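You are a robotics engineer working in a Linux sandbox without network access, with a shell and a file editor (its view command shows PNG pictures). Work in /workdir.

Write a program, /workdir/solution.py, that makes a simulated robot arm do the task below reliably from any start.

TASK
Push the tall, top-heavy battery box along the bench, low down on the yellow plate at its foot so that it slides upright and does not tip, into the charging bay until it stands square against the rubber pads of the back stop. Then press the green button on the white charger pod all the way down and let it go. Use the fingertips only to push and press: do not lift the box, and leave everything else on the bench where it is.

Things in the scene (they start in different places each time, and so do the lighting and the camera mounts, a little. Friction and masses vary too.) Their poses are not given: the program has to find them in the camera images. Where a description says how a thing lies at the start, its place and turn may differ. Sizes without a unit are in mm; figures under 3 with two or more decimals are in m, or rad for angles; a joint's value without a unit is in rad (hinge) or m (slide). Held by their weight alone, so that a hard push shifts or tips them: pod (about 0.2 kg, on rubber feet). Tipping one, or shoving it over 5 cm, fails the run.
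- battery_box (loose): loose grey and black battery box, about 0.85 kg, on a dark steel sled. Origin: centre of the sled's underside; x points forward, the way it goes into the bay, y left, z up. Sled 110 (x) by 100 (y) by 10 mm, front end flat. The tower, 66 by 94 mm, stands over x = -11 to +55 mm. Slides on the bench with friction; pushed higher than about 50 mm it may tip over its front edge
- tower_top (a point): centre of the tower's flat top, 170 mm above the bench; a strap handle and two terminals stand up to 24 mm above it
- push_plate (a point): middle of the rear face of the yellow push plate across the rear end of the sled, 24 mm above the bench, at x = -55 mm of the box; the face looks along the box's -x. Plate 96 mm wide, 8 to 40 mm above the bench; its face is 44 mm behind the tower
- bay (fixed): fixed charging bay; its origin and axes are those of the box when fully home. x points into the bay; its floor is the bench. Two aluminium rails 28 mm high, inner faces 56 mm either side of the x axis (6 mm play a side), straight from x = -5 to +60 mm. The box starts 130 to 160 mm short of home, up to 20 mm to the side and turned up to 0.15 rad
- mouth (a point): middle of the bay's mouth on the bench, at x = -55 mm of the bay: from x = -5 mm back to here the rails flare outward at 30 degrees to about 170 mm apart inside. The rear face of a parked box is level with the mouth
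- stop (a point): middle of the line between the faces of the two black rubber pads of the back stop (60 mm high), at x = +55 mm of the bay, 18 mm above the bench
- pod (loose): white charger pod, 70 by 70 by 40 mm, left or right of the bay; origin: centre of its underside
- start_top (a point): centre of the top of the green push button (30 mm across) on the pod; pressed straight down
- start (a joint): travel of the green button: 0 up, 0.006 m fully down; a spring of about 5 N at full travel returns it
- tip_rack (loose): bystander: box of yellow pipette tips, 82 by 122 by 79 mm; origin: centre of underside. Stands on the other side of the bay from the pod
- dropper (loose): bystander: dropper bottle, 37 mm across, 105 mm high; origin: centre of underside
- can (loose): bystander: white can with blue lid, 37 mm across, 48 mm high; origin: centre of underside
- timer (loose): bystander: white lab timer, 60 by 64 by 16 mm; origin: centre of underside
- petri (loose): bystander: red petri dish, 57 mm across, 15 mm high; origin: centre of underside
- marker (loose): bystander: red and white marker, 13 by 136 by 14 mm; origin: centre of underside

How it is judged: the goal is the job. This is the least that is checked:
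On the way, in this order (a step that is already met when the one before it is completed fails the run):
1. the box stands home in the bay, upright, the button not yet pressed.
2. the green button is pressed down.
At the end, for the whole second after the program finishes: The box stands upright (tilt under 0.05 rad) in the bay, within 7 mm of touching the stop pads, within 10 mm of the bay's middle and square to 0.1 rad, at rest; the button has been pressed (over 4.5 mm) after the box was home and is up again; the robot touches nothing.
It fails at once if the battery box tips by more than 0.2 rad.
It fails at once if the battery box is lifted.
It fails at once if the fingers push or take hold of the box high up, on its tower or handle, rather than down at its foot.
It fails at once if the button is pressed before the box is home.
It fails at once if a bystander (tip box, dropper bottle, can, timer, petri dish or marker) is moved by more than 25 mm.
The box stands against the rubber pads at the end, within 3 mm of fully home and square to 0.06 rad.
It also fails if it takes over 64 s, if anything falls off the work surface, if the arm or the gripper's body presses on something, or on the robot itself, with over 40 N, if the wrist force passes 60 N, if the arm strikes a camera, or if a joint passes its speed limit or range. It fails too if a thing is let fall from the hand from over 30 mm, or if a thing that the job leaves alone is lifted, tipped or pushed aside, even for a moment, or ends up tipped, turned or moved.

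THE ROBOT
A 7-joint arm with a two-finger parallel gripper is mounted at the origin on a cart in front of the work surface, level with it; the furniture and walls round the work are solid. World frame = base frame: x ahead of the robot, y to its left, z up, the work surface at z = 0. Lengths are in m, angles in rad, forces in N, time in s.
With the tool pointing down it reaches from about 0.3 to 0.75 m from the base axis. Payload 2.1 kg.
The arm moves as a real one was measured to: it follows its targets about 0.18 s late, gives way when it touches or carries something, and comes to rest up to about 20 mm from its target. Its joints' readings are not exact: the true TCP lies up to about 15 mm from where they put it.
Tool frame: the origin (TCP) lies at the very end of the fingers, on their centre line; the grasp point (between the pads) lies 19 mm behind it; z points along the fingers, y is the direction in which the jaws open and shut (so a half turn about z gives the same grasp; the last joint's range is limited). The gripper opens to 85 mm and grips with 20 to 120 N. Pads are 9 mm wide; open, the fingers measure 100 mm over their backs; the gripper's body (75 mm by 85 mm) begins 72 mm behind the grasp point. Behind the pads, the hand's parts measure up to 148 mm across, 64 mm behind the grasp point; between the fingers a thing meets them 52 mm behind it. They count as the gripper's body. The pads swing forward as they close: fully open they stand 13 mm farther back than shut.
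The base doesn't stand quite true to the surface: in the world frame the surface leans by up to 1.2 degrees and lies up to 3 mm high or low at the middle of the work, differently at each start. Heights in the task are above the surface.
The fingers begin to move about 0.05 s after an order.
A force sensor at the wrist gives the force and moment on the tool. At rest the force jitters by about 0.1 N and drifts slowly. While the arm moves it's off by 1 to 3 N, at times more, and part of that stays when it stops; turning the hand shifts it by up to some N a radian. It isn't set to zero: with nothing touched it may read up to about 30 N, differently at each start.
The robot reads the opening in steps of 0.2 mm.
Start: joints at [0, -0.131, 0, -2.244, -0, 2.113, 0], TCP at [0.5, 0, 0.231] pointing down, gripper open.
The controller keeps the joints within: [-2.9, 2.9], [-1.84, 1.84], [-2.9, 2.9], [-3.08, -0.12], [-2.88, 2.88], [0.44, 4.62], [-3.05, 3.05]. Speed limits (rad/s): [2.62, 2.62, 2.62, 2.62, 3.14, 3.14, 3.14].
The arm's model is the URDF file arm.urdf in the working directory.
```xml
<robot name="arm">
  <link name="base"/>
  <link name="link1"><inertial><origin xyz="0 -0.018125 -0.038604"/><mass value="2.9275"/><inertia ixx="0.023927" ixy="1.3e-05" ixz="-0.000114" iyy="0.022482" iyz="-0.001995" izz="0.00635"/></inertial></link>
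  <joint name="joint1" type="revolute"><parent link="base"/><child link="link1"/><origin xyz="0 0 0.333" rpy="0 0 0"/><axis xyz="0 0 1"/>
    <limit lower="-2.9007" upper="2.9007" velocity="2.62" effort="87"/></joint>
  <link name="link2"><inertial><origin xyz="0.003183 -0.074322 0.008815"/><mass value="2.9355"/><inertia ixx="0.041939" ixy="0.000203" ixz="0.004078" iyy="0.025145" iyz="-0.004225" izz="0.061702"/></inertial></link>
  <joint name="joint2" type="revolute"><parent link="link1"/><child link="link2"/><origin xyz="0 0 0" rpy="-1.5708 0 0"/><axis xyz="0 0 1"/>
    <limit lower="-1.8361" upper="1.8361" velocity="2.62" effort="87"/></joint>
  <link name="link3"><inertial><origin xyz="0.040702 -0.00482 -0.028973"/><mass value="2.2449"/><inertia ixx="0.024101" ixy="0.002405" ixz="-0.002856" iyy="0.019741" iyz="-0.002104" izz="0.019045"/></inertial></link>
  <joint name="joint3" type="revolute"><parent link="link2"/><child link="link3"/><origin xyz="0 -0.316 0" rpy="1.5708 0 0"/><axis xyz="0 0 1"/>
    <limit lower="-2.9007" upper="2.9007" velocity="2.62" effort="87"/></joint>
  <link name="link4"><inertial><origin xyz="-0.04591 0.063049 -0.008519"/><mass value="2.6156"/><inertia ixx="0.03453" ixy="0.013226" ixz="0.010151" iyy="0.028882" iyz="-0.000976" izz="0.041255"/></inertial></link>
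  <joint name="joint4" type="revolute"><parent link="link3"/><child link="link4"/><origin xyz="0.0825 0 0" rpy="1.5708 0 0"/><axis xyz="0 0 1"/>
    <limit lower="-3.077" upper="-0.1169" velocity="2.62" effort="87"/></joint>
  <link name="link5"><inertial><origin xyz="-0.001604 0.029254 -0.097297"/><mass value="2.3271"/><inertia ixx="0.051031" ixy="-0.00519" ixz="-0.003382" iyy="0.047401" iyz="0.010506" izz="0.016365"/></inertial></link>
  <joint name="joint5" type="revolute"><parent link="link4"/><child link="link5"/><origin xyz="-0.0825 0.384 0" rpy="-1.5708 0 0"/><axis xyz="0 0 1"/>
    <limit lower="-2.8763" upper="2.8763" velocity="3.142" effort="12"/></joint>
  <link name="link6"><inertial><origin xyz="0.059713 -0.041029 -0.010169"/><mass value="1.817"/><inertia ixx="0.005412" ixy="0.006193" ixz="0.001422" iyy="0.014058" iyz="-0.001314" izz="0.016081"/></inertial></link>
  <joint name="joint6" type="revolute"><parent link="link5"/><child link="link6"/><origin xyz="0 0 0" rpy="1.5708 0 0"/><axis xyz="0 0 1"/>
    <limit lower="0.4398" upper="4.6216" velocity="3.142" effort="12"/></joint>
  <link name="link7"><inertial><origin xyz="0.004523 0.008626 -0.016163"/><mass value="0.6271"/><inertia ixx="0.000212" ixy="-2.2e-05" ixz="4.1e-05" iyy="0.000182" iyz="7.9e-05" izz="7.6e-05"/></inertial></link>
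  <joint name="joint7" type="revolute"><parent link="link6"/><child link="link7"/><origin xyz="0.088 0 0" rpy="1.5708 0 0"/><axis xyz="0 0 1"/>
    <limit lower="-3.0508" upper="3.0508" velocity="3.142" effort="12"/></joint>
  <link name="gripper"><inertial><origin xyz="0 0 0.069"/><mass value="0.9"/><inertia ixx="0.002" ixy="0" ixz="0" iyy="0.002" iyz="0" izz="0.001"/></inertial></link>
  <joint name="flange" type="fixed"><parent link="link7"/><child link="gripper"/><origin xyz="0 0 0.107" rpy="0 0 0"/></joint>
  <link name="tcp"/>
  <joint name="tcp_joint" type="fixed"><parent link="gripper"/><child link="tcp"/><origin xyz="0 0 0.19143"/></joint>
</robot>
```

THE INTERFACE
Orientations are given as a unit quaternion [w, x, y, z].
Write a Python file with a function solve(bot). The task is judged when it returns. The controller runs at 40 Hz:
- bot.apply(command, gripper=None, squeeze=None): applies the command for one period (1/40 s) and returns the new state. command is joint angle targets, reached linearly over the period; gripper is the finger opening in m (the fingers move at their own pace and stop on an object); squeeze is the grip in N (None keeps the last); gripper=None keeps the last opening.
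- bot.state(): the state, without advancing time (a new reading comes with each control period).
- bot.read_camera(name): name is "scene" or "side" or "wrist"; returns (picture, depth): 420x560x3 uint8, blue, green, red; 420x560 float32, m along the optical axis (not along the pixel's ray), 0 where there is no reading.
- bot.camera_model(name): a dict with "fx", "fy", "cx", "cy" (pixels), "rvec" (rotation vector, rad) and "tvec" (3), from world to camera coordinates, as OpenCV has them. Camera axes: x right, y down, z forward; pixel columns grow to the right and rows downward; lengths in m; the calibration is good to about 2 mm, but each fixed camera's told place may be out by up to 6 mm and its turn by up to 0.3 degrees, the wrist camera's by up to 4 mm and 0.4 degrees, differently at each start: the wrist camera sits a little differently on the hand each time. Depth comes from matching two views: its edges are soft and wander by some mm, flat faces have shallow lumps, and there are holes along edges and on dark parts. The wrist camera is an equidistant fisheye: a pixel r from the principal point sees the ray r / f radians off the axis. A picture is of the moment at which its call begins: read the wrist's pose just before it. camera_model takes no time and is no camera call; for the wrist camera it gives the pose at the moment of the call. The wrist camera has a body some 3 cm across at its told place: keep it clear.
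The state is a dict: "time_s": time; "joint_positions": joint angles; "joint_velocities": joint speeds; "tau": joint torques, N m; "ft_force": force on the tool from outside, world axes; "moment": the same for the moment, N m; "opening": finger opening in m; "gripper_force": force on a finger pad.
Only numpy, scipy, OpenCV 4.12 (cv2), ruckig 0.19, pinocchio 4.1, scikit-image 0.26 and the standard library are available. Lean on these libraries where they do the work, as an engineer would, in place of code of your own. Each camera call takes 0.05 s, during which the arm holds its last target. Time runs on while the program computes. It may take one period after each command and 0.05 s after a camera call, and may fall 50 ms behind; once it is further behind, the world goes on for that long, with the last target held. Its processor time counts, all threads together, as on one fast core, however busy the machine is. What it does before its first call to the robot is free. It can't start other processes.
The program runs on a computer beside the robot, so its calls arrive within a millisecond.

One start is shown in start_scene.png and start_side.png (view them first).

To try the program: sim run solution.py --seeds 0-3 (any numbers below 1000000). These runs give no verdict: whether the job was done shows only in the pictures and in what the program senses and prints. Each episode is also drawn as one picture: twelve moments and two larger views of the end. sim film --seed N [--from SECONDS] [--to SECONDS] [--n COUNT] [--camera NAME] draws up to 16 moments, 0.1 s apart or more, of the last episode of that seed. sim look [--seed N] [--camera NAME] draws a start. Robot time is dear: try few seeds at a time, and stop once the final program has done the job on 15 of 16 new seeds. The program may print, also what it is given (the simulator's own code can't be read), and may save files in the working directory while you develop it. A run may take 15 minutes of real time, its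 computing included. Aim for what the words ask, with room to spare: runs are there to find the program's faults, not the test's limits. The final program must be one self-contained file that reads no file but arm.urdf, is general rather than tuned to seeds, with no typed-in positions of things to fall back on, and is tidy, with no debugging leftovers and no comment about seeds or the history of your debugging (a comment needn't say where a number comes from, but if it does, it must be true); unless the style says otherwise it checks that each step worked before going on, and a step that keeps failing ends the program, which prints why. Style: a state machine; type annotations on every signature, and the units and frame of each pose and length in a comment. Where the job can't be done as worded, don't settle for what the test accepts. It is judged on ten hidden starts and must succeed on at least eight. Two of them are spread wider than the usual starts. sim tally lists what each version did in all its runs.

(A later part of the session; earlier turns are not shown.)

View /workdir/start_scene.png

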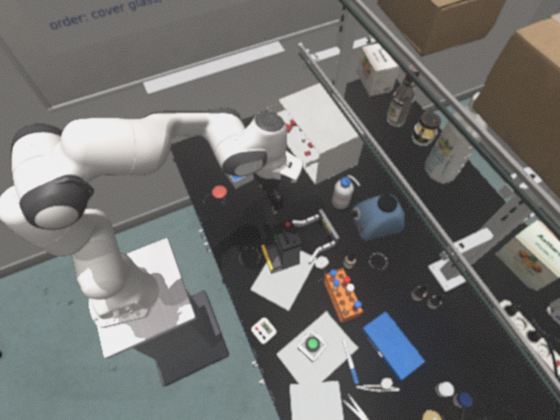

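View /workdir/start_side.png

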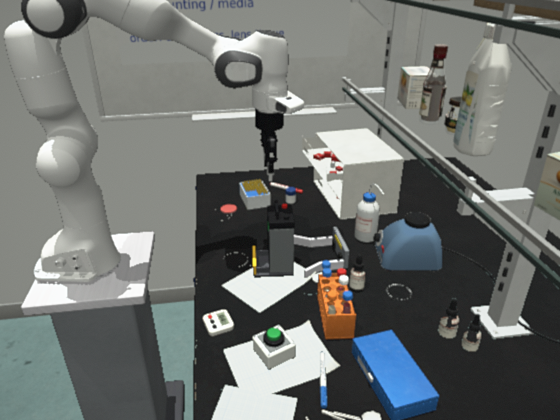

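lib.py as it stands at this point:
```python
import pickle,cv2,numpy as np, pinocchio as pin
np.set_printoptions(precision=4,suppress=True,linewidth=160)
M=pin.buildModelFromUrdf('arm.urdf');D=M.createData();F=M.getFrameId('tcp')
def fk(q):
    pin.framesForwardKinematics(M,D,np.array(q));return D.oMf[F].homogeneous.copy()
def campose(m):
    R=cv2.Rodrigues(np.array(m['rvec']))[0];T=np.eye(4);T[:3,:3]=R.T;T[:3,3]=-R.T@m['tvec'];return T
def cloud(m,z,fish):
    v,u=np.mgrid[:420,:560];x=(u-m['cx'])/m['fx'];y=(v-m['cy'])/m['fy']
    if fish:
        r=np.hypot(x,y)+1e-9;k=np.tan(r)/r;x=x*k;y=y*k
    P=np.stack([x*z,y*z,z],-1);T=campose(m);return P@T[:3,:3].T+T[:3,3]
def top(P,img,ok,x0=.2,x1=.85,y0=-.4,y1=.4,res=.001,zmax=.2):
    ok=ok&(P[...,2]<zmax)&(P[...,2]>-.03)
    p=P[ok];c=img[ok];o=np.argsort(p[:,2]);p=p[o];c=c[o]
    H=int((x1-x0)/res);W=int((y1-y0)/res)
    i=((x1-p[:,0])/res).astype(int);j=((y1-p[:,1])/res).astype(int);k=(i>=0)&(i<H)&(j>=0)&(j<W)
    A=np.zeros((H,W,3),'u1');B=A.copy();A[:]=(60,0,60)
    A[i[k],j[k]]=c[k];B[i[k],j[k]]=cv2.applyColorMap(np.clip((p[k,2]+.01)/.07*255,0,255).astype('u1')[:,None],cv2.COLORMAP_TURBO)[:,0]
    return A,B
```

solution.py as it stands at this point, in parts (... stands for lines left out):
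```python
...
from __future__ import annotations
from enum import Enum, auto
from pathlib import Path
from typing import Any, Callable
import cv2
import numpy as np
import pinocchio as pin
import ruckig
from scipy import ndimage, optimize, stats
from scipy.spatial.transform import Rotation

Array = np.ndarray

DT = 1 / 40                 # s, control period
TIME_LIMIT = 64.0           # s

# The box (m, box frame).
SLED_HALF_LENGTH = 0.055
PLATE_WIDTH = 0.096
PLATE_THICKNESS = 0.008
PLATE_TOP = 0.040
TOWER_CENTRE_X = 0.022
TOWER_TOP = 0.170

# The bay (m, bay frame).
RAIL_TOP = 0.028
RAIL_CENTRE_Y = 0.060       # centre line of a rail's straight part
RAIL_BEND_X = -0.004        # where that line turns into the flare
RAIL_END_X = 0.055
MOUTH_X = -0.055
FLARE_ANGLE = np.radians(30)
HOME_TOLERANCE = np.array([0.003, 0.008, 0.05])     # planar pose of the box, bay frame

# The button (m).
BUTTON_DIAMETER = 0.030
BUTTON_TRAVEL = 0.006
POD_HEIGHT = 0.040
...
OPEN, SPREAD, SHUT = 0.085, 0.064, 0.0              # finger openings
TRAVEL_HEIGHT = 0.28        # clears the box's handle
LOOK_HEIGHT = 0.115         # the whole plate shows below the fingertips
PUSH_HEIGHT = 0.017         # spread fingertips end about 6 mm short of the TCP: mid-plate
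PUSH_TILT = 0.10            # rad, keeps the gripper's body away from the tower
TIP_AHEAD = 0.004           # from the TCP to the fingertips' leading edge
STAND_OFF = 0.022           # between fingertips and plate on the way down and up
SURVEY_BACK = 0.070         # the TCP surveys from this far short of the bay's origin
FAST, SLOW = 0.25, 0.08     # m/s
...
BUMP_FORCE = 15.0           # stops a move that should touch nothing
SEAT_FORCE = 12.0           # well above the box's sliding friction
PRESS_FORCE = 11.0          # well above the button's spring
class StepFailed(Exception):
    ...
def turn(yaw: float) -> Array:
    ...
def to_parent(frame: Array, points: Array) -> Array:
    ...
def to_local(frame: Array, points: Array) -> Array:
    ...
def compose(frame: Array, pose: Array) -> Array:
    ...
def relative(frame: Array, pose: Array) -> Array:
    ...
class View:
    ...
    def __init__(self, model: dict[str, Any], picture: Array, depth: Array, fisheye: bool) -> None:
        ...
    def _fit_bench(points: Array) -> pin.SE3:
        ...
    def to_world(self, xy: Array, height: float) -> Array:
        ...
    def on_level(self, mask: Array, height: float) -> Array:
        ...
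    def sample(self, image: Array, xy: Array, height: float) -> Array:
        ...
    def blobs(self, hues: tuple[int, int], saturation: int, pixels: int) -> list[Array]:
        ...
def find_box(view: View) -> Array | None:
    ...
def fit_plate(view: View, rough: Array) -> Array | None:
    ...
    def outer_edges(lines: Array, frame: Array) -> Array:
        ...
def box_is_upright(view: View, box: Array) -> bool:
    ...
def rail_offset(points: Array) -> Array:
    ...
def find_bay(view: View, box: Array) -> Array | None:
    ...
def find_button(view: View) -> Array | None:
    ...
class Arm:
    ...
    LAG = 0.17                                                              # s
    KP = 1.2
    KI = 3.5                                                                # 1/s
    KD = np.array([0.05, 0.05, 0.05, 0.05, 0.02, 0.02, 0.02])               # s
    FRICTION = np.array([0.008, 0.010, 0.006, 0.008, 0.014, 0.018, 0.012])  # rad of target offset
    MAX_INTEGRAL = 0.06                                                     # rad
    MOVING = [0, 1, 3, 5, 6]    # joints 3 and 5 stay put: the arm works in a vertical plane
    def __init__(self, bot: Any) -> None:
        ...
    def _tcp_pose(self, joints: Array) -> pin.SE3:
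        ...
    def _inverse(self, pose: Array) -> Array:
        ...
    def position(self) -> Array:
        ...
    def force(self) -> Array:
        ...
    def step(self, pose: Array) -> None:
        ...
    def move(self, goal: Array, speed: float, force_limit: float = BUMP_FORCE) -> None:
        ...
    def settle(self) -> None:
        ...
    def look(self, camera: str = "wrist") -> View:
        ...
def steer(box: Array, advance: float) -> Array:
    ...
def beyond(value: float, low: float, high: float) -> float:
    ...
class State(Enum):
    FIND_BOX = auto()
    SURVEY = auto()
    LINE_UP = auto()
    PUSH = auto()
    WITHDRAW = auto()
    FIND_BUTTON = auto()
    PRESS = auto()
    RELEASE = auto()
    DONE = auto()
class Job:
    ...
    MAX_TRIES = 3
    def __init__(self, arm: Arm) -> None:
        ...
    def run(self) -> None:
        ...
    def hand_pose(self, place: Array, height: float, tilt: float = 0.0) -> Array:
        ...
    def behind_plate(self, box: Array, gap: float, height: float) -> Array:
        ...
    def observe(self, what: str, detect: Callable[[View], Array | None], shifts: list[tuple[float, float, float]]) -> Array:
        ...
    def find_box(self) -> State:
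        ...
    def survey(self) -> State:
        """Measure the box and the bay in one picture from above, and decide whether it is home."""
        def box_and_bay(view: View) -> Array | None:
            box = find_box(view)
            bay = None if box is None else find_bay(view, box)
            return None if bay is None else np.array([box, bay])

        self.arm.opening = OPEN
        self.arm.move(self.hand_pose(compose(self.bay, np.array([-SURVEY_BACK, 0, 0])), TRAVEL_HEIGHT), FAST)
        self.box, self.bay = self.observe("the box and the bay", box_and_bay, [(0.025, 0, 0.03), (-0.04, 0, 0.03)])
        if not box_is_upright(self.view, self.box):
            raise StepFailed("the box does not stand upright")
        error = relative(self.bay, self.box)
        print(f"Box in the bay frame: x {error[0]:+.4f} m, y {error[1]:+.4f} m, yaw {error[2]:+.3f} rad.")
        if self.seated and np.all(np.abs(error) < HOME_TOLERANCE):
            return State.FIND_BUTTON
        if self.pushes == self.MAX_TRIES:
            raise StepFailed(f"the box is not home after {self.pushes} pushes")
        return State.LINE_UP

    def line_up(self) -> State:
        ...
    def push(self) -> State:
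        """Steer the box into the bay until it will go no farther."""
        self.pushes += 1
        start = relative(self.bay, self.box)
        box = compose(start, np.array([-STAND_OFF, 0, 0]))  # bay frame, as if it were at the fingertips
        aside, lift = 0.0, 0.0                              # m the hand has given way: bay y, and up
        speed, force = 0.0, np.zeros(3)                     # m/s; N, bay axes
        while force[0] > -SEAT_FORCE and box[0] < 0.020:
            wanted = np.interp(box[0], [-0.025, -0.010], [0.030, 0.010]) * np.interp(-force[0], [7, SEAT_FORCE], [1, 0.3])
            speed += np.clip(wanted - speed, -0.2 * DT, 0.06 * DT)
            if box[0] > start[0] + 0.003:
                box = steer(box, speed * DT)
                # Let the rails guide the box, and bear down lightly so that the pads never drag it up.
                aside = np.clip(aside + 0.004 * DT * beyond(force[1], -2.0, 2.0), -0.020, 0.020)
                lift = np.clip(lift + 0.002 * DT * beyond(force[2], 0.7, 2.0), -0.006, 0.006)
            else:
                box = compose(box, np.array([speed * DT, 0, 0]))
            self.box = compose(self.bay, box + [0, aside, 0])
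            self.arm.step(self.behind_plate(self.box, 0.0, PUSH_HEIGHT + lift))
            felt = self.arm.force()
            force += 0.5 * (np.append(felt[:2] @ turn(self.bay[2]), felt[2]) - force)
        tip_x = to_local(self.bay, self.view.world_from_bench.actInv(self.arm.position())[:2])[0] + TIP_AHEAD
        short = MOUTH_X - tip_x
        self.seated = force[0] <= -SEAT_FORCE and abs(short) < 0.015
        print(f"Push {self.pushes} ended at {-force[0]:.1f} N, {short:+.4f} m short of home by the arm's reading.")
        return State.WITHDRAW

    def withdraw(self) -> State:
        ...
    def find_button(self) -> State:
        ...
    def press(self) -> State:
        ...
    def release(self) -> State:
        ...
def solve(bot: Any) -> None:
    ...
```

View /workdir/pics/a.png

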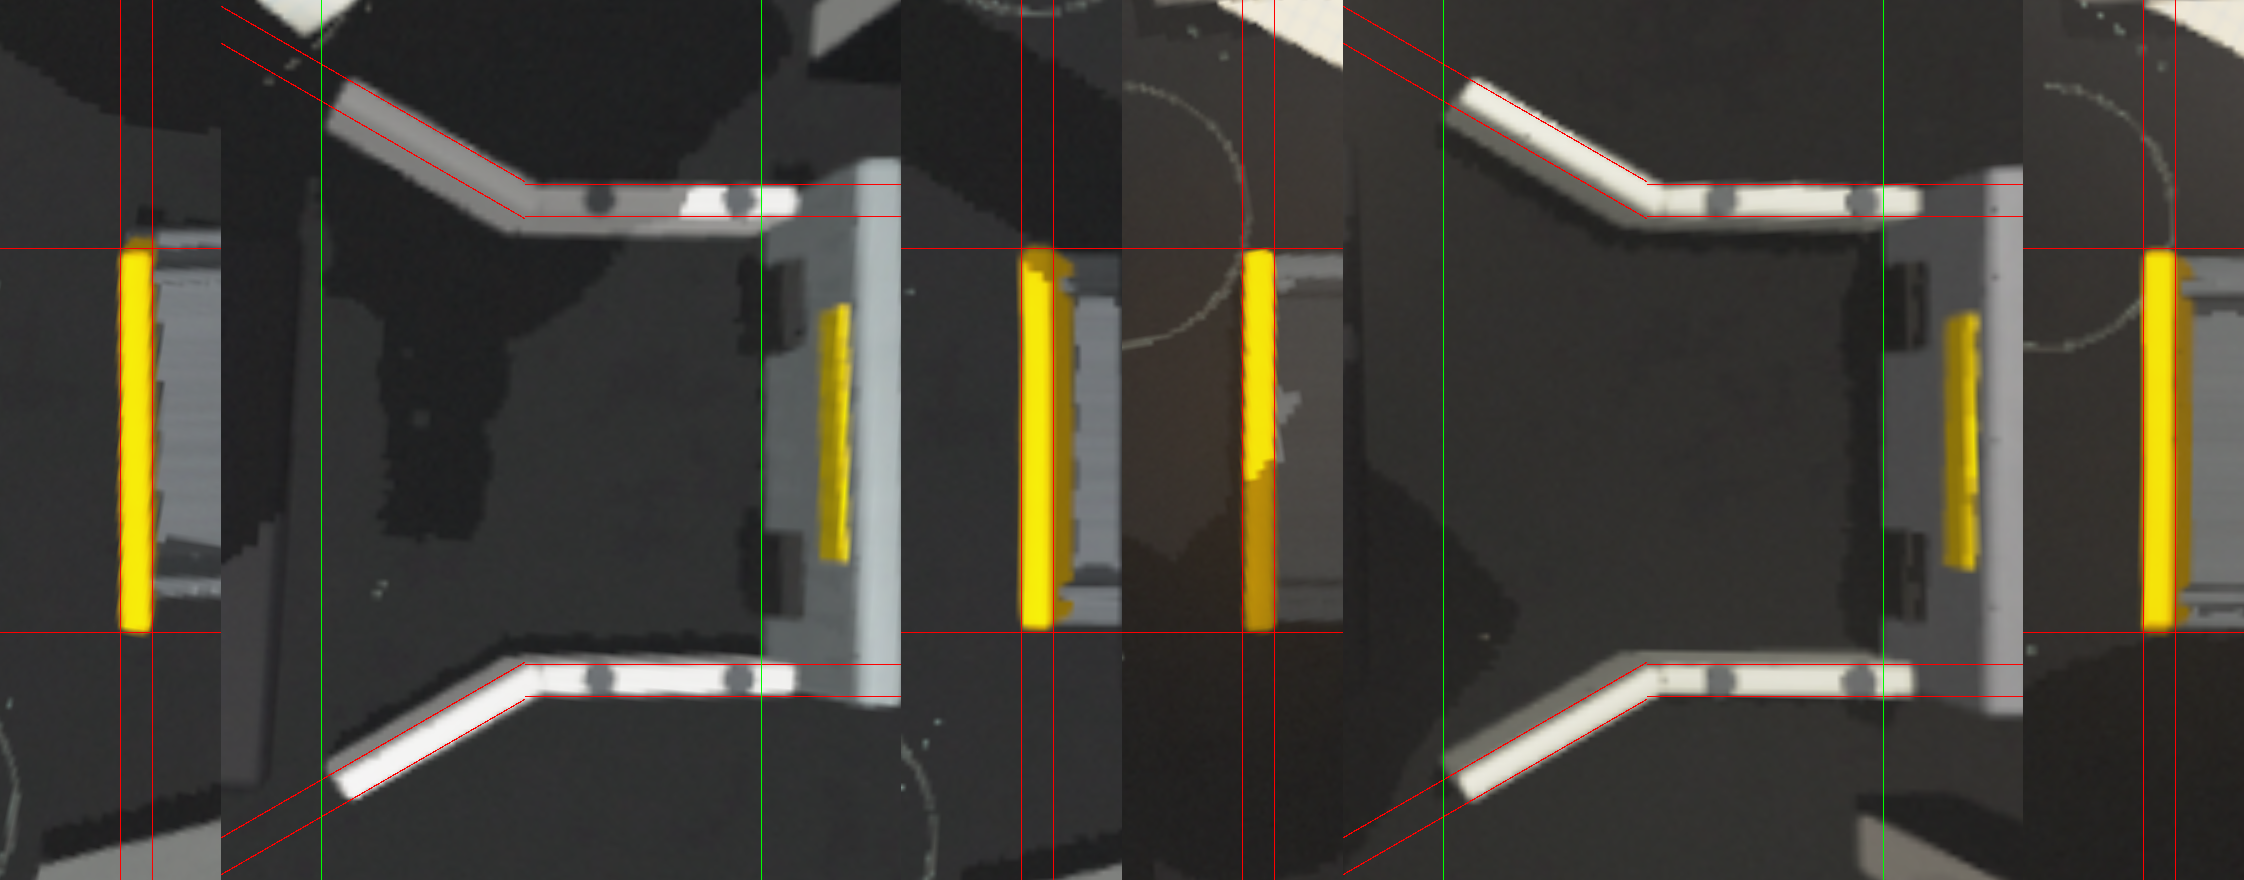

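```bash
cd /workdir; cat > mkdev.sh <<'E'
cat solution.py > dev.py
cat >> dev.py <<'X'

import pickle as _pk
_solve=solve
def solve(bot):
    log=[];views=[];cur={}
    arm=Arm(bot);job=Job(arm)
    st=arm.step
    def step(p):
        st(p);log.append(dict(arm.state,ref=arm.pose.copy(),f=arm.force(),pos=arm.position().copy(),st=cur.get('s'),bay=job.bay.copy(),box=job.box.copy()))
    arm.step=step
    def look(camera='wrist'):
        m=bot.camera_model(camera);p,z=bot.read_camera(camera);views.append((m,p,z,camera,cur.get('s')));return View(m,p,z,camera=='wrist')
    arm.look=look
    for n in ('find_box','survey','line_up','push','withdraw','find_button','press','release'):
        def w(f=getattr(job,n),n=n):
            cur['s']=n;cur.setdefault('t',[]).append((n,round(arm.state['time_s'],1)));return f()
        setattr(job,n,w)
    if 'HOOK' in globals(): HOOK(job)
    try: job.run()
    finally:
        name='data/r%d.pkl'%int(abs(log[0]['ft_force'][0])*1e5)
        print(name,cur['t']);_pk.dump((log,views),open(name,'wb'))
X
E
sh mkdev.sh; sim run dev.py --seeds 0-1
```

```text
seed 0: ran (49.81 s, 0.06 s of it while the program computed)
  peaks (forces smoothed over 0.04 s; joint_speed as a share of its limit): {'wrist_N': 15.92, 'joint_speed': 0.36}
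  printed:
    Box in the bay frame: x -0.1307 m, y +0.0161 m, yaw +0.070 rad.
    Push 1 ended at 12.1 N, -0.0027 m short of home by the arm's reading.
    Box in the bay frame: x +0.0039 m, y +0.0042 m, yaw -0.003 rad.
    Push 2 ended at 12.1 N, -0.0012 m short of home by the arm's reading.
    Box in the bay frame: x +0.0036 m, y +0.0038 m, yaw -0.009 rad.
    Push 3 ended at 12.3 N, -0.0010 m short of home by the arm's reading.
    Box in the bay frame: x +0.0036 m, y +0.0037 m, yaw -0.011 rad.
    Gave up in SURVEY: the box is not home after 3 pushes.
    data/r276493.pkl [('find_box', 0.0), ('survey', 1.8), ('line_up', 3.8), ('push', 10.0), ('withdraw', 17.4), ('survey', 20.9), ('line_up', 22.2), ('push', 27.9), ('withdraw', 30.6), ('survey', 34.0), ('line_up', 35.4), ('push', 41.1), ('withdraw', 43.7), ('survey', 47.0)]
seed 1: ran (49.86 s, 0.11 s of it while the program computed)
  peaks (forces smoothed over 0.04 s; joint_speed as a share of its limit): {'wrist_N': 15.7, 'joint_speed': 0.37}
  printed:
    Box in the bay frame: x -0.1462 m, y -0.0043 m, yaw -0.024 rad.
    Push 1 ended at 12.3 N, -0.0035 m short of home by the arm's reading.
    Box in the bay frame: x +0.0034 m, y +0.0028 m, yaw -0.004 rad.
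    Push 2 ended at 12.3 N, -0.0022 m short of home by the arm's reading.
    Box in the bay frame: x +0.0031 m, y +0.0036 m, yaw +0.000 rad.
    Push 3 ended at 12.2 N, -0.0017 m short of home by the arm's reading.
    Box in the bay frame: x +0.0032 m, y +0.0035 m, yaw -0.007 rad.
    Gave up in SURVEY: the box is not home after 3 pushes.
    data/r85279.pkl [('find_box', 0.0), ('survey', 1.8), ('line_up', 3.5), ('push', 9.6), ('withdraw', 17.6), ('survey', 21.0), ('line_up', 22.4), ('push', 28.0), ('withdraw', 30.9), ('survey', 34.4), ('line_up', 35.8), ('push', 41.4), ('withdraw', 44.1), ('survey', 47.0)]
seed 0 drawn, picture: /workdir/pics/film_10_0.png
seed 1 drawn, picture: /workdir/pics/film_10_1.png
2 run
```

```bash
cd /workdir; cat > an.py <<'E'
from lib import *
import solution as S,sys
def plot(log,st,W=900,H=420):
    L=[];
    for l in log:
        if l['st'] in st:L.append(l)
        elif L:break
    im=np.full((H,W,3),255,'u1')
    for f in range(-15,16,5):cv2.line(im,(0,int(H/2-f*13)),(W,int(H/2-f*13)),(200,200,200) if f else (0,0,0))
    if not L:return im
    f=np.array([np.r_[l['f'][:2]@S.turn(l['bay'][2]),l['f'][2]] for l in L]);e=np.array([l['pos']-l['ref'][:3] for l in L])*1e3
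    z=np.array([l['pos'][2] for l in L]);x=np.arange(len(L))*2
    for k,c in enumerate([(0,0,255),(0,160,0),(255,0,0)]):
        cv2.polylines(im,[np.c_[x,H/2-f[:,k]*13].astype('i4')],0,c,2);cv2.polylines(im,[np.c_[x,H/2-e[:,k]*13].astype('i4')],0,c,1)
    cv2.polylines(im,[np.c_[x,H/2-(z-z[0])*13e3].astype('i4')],0,(200,0,200),1)
    return im
def overlay(v,b,bay):
    g=np.dstack(np.meshgrid(np.arange(-.08,.09,.0003),np.arange(-.11,.11,.0003)))
    im=np.dstack([v.sample(v.picture[...,c],S.to_parent(bay,g),.028) for c in range(3)])
    o=S.rail_offset(g.reshape(-1,2)).reshape(g.shape[:2]);im[abs(abs(o)-.004)<.00015]=(0,0,255);im[abs(abs(g[...,0])-.055)<.00015]=(0,255,0)
    return im
if __name__=='__main__':
    rows=[]
    for f in sys.argv[1:]:
        log,views=pickle.load(open(f'data/{f}.pkl','rb'))
        rows.append(np.hstack([plot(log,('push','withdraw')),views[2][1],views[3][1]]))
    cv2.imwrite('pics/a.png',np.vstack(rows))
E
python3 an.py r276493 r85279
cat > t.py <<'E'
from an import *
ims=[]
for f in ('r276493','r85279'):
    log,views=pickle.load(open(f'data/{f}.pkl','rb'))
    for i,w in enumerate(views):
        v=S.View(*w[:3],True);b=S.find_box(v);bay=S.find_bay(v,b);print(w[4],b,bay)
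        if i in (1,3):
            ims.append(overlay(v,b,bay))
            # profile of heights across the rails
            L=S.to_local(bay,v.points[v.valid][:,:2]);h=v.height[v.valid];o=S.rail_offset(L)
            for nm,k in (('flare',(L[:,0]>-.045)&(L[:,0]<-.01)),('straight',(L[:,0]>0)&(L[:,0]<.05))):
              for sd in (1,-1):
                print(nm,sd,[int(1e3*np.median(h[kk])) if (kk:=k&(L[:,1]*sd>0)&(abs(o-a)<.0006)&(h<.04)).any() else None for a in np.arange(-.01,.0101,.001)])
cv2.imwrite('pics/b.png',np.hstack(ims))
E
python3 t.py
```

View /workdir/pics/a.png

View /workdir/pics/b.png

```text
find_box [ 0.4819  0.089  -0.1283] [ 0.6063  0.0463 -0.2045]
survey [ 0.4844  0.0894 -0.1291] [ 0.6094  0.0478 -0.199 ]
flare 1 [0, 0, 0, 0, 0, 0, 0, 13, 25, 27, 27, 27, 27, 26, 24, 22, 18, 16, 13, 7, 7]
flare -1 [0, 0, 0, 0, 0, 0, 2, 13, 19, 24, 27, 27, 27, 26, 26, 25, 22, 20, 15, 15, 10]
straight 1 [0, 0, 0, 0, 1, 7, 20, 27, 28, 28, 27, 27, 26, 21, 19, 7, 5, 1, 0, 0, 0]
straight -1 [0, 0, 0, 0, 0, 3, 13, 22, 26, 28, 28, 27, 27, 22, 22, 18, 15, 13, 11, 5, 4]
line_up [ 0.4799  0.1011 -0.1218] [0.493  0.153  0.1267]
survey [ 0.6131  0.0511 -0.2044] [ 0.6085  0.0477 -0.2013]
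flare 1 [0, 0, 0, 0, 0, 0, 0, 10, 21, 27, 27, 27, 28, 27, 26, 23, 21, 17, 14, 12, 10]
flare -1 [0, 0, 0, 0, 0, 0, 0, 8, 16, 25, 27, 27, 27, 27, 26, 24, 22, 18, 17, 14, 12]
straight 1 [17, 13, 9, 15, 15, 24, 27, 29, 28, 27, 28, 27, 25, 22, 16, 13, 7, 4, 2, 0, 0]
straight -1 [2, 0, 0, 0, 0, 1, 13, 24, 27, 27, 27, 27, 27, 24, 23, 18, 15, 14, 9, 3, 2]
line_up [ 0.6104  0.0599 -0.1952] [ 0.604   0.057  -0.1854]
survey [ 0.6129  0.0508 -0.2104] [ 0.6086  0.0478 -0.2018]
line_up [ 0.6104  0.06   -0.1961] [ 0.604   0.0572 -0.1856]
survey [ 0.613   0.0508 -0.2095] [ 0.6087  0.0479 -0.1986]
find_box [0.4821 0.0164 0.144 ] [0.625 0.045 0.174]
survey [0.4842 0.0159 0.1467] [0.6276 0.0448 0.1703]
flare 1 [0, 0, 0, 0, 0, 0, 0, 11, 21, 27, 27, 28, 28, 27, 26, 24, 22, 21, 16, 15, 12]
flare -1 [0, 0, 0, 0, 0, 0, 0, 9, 20, 27, 27, 27, 27, 27, 25, 23, 22, 18, 15, 15, 13]
straight 1 [0, 0, 0, 0, 0, 4, 15, 26, 27, 28, 27, 27, 27, 26, 24, 20, 10, 15, 6, 5, 1]
straight -1 [0, 0, 0, 0, 0, 1, 9, 21, 27, 27, 27, 27, 26, 25, 21, 18, 14, 10, 4, 3, 0]
line_up [0.4803 0.0265 0.1565] [ 0.4847 -0.0414 -0.2977]
survey [0.631  0.0485 0.1728] [0.6281 0.0451 0.1765]
flare 1 [0, 0, 0, 0, 0, 0, 0, 13, 20, 27, 27, 28, 27, 27, 25, 24, 20, 18, 14, 11, 10]
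flare -1 [0, 0, 0, 0, 0, 0, 0, 7, 15, 25, 27, 27, 27, 27, 25, 23, 21, 20, 17, 15, 13]
straight 1 [23, 19, 20, 9, 6, 10, 22, 27, 28, 28, 28, 28, 27, 23, 20, 12, 9, 7, 1, 1, 0]
straight -1 [0, 0, 0, 0, 0, 0, 3, 17, 27, 27, 27, 27, 27, 26, 21, 20, 16, 15, 6, 6, 3]
line_up [0.628  0.0571 0.1824] [0.6236 0.0528 0.1862]
survey [0.6308 0.0491 0.1747] [0.6283 0.045  0.1743]
line_up [0.6279 0.0572 0.1787] [0.6237 0.0531 0.1891]
survey [0.6307 0.0491 0.1672] [0.6282 0.0452 0.1745]
```

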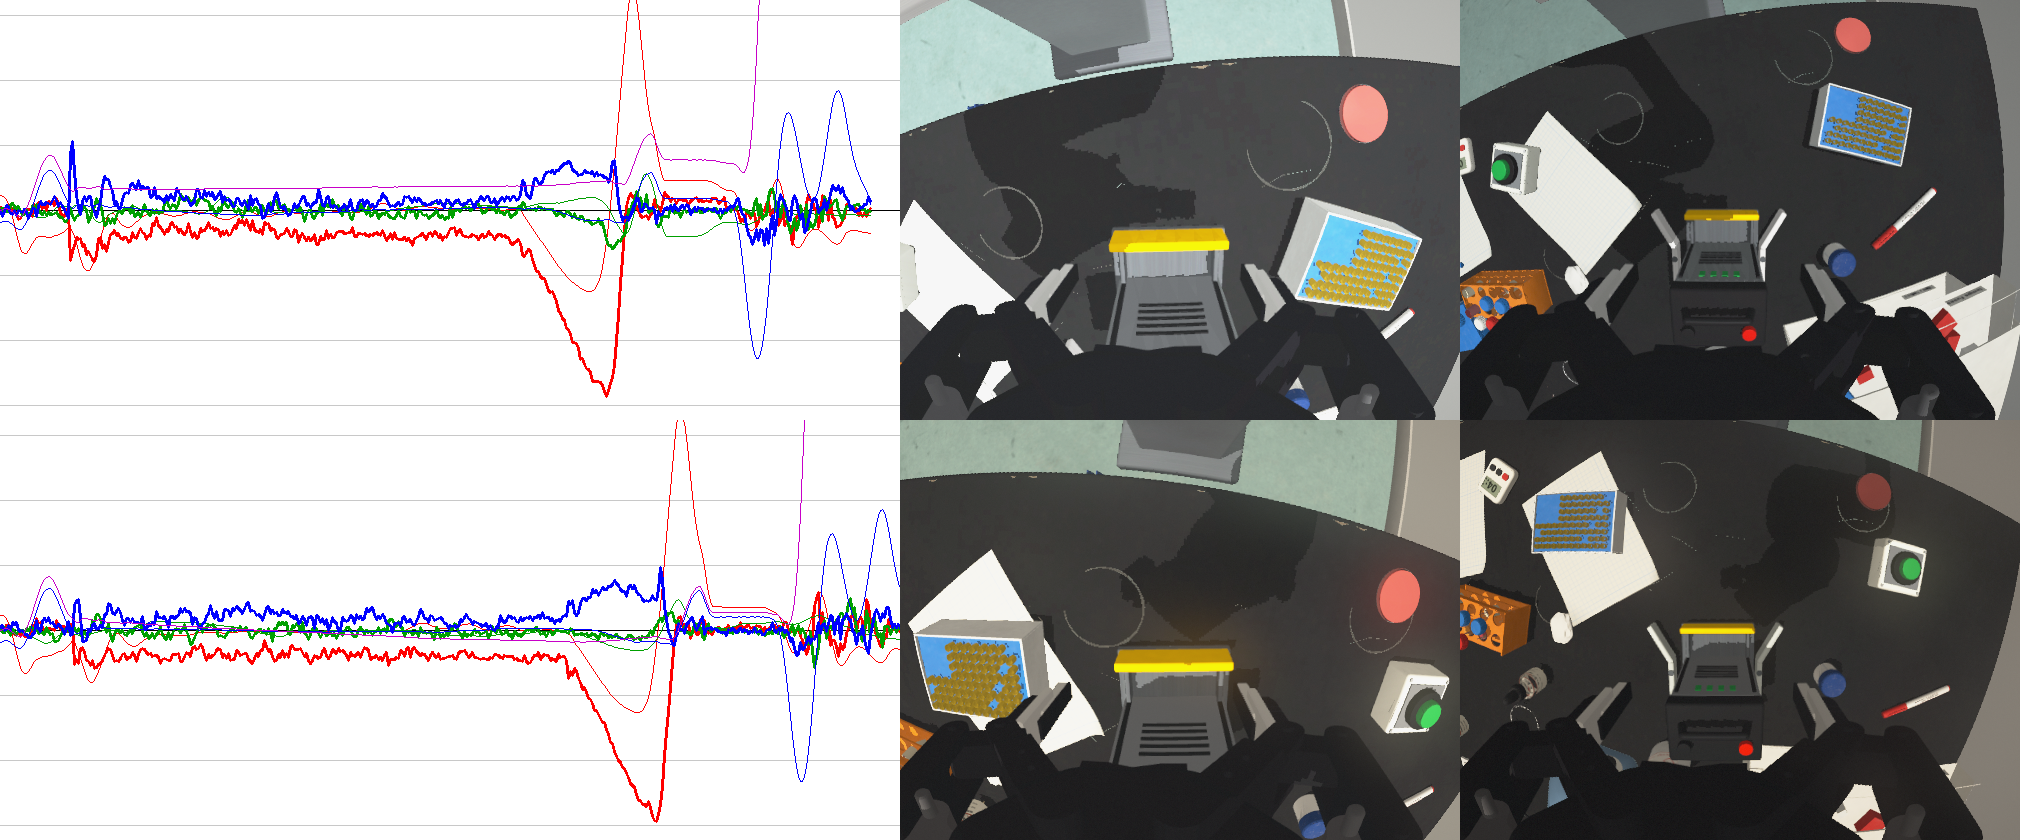

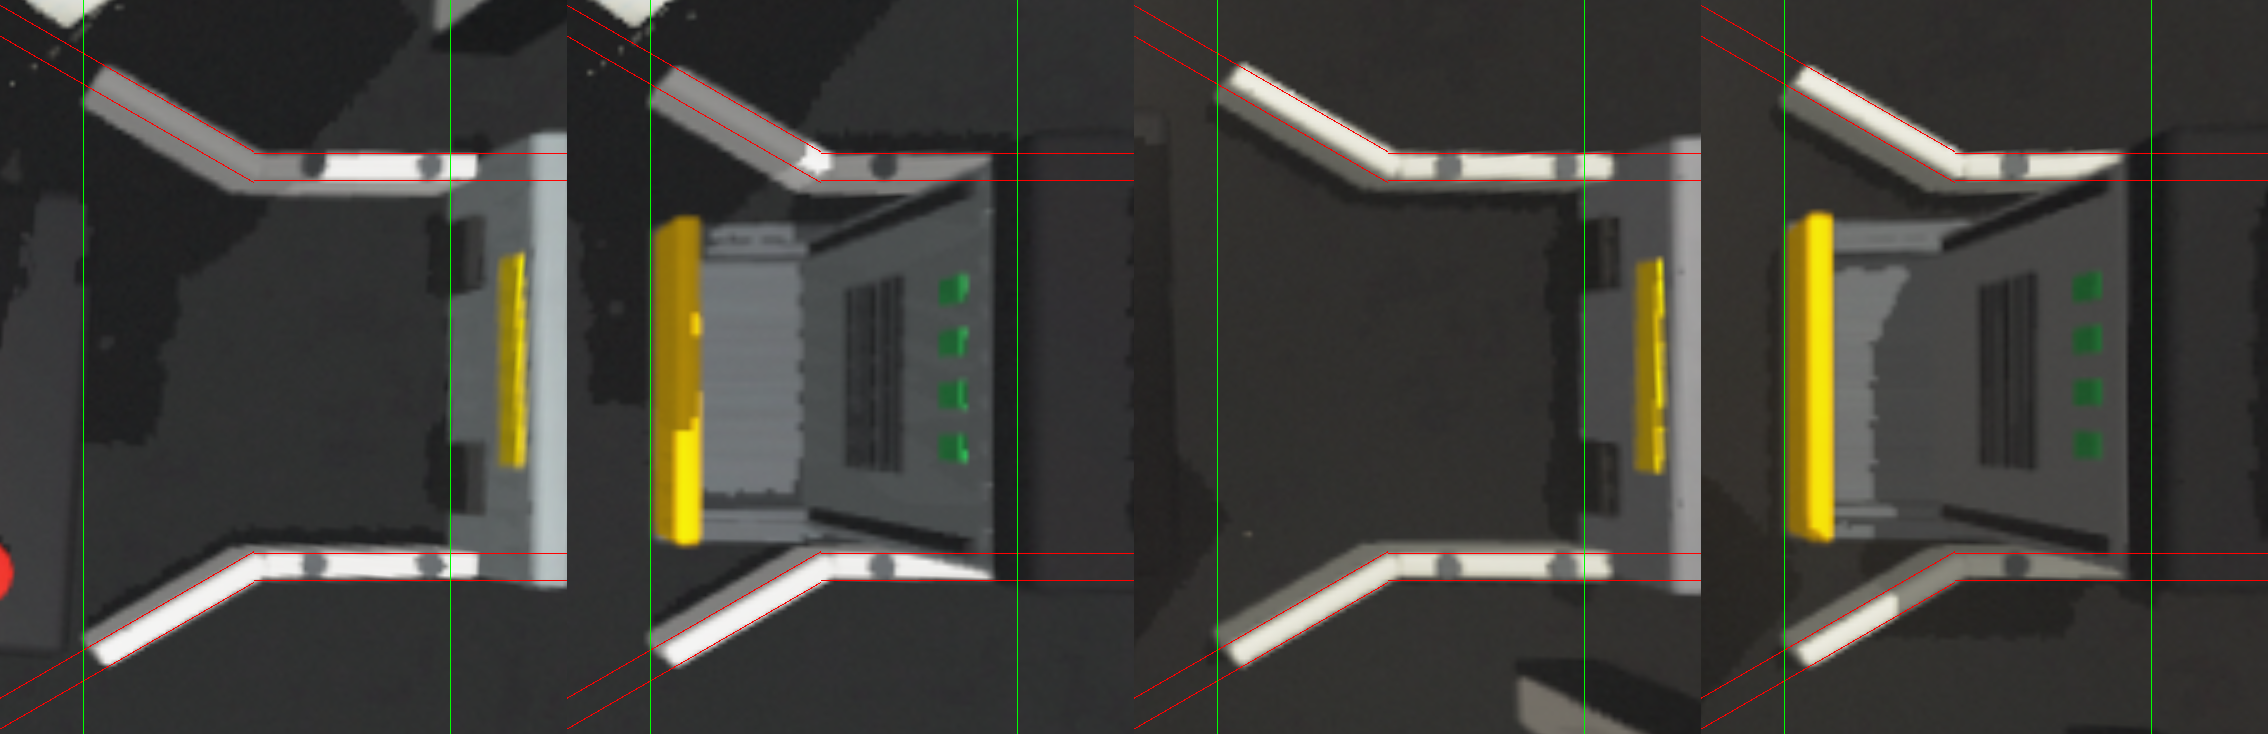

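```bash
cd /workdir; python3 - <<'E'
s=open('solution.py').read()
s=s.replace("RAIL_BEND_X = -0.004 ","RAIL_BEND_X = -0.007 ")
s=s.replace("""            wanted = np.interp(box[0], [-0.025, -0.010], [0.030, 0.010]) * np.interp(-force[0], [7, SEAT_FORCE], [1, 0.3])
""","""            wanted = min(np.interp(box[0] - start[0], [0.0, 0.015], [0.015, 0.030]),    # meeting the plate
                         np.interp(box[0], [-0.025, -0.010], [0.030, 0.010]),           # meeting the pads
                         np.interp(-force[0], [5.0, SEAT_FORCE], [0.030, 0.003]))       # meeting resistance
""")
s=s.replace("""        if self.pushes == self.MAX_TRIES:
""","""        if self.pushes == self.MAX_TRIES or self.arm.state["time_s"] > LATEST_PUSH:
""")
s=s.replace("TIME_LIMIT = 64.0           # s","LATEST_PUSH = 41.0          # s; a push begun later leaves no time for the button")
open('solution.py','w').write(s)
E
sh mkdev.sh; sim run dev.py --seeds 2-5
```

```text
seed 2: ran (34.83 s)
  peaks (forces smoothed over 0.04 s; joint_speed as a share of its limit): {'wrist_N': 15.89, 'joint_speed': 0.38}
  printed:
    Box in the bay frame: x -0.1416 m, y +0.0094 m, yaw -0.133 rad.
    Push 1 ended at 12.1 N, +0.0036 m short of home by the arm's reading.
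    Box in the bay frame: x +0.0001 m, y +0.0024 m, yaw -0.004 rad.
    Press 1 ended at 11.5 N after 0.0056 m of travel.
    Done: the box is home, and the button was pressed and let go.
    data/r27466.pkl [('find_box', 0.0), ('survey', 1.8), ('line_up', 3.7), ('push', 9.8), ('withdraw', 17.7), ('survey', 21.2), ('find_button', 22.6), ('press', 26.8), ('release', 31.1)]
seed 3: ran (37.1 s)
  peaks (forces smoothed over 0.04 s; joint_speed as a share of its limit): {'wrist_N': 15.6, 'joint_speed': 0.44}
  printed:
    Box in the bay frame: x -0.1560 m, y -0.0030 m, yaw -0.111 rad.
    Push 1 ended at 12.1 N, -0.0009 m short of home by the arm's reading.
    Box in the bay frame: x +0.0001 m, y +0.0054 m, yaw +0.005 rad.
    Press 1 ended at 11.4 N after 0.0058 m of travel.
    Done: the box is home, and the button was pressed and let go.
    data/r246301.pkl [('find_box', 0.0), ('survey', 1.8), ('line_up', 4.8), ('push', 11.1), ('withdraw', 19.9), ('survey', 23.2), ('find_button', 24.6), ('press', 28.7), ('release', 33.3)]
seed 4: ran (35.13 s)
  peaks (forces smoothed over 0.04 s; joint_speed as a share of its limit): {'wrist_N': 16.09, 'joint_speed': 0.41}
  printed:
    Box in the bay frame: x -0.1404 m, y -0.0052 m, yaw -0.103 rad.
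    Push 1 ended at 12.3 N, -0.0009 m short of home by the arm's reading.
    Box in the bay frame: x +0.0007 m, y +0.0053 m, yaw -0.004 rad.
    Press 1 ended at 11.7 N after 0.0061 m of travel.
    Done: the box is home, and the button was pressed and let go.
    data/r597329.pkl [('find_box', 0.0), ('survey', 1.8), ('line_up', 4.0), ('push', 10.0), ('withdraw', 18.3), ('survey', 21.7), ('find_button', 23.2), ('press', 27.4), ('release', 31.5)]
seed 5: ran (36.4 s)
  peaks (forces smoothed over 0.04 s; joint_speed as a share of its limit): {'wrist_N': 15.77, 'joint_speed': 0.39}
  printed:
    Box in the bay frame: x -0.1560 m, y -0.0040 m, yaw -0.136 rad.
    Push 1 ended at 12.2 N, -0.0050 m short of home by the arm's reading.
    Box in the bay frame: x +0.0009 m, y +0.0018 m, yaw -0.001 rad.
    Press 1 ended at 11.0 N after 0.0055 m of travel.
    Done: the box is home, and the button was pressed and let go.
    data/r127536.pkl [('find_box', 0.0), ('survey', 1.8), ('line_up', 4.0), ('push', 10.2), ('withdraw', 19.5), ('survey', 22.4), ('find_button', 23.8), ('press', 28.1), ('release', 32.8)]
seed 2 drawn, picture: /workdir/pics/film_14_2.png
seed 3 drawn, picture: /workdir/pics/film_14_3.png
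seed 4 drawn, picture: /workdir/pics/film_14_4.png
seed 5 drawn, picture: /workdir/pics/film_14_5.png
4 run
```

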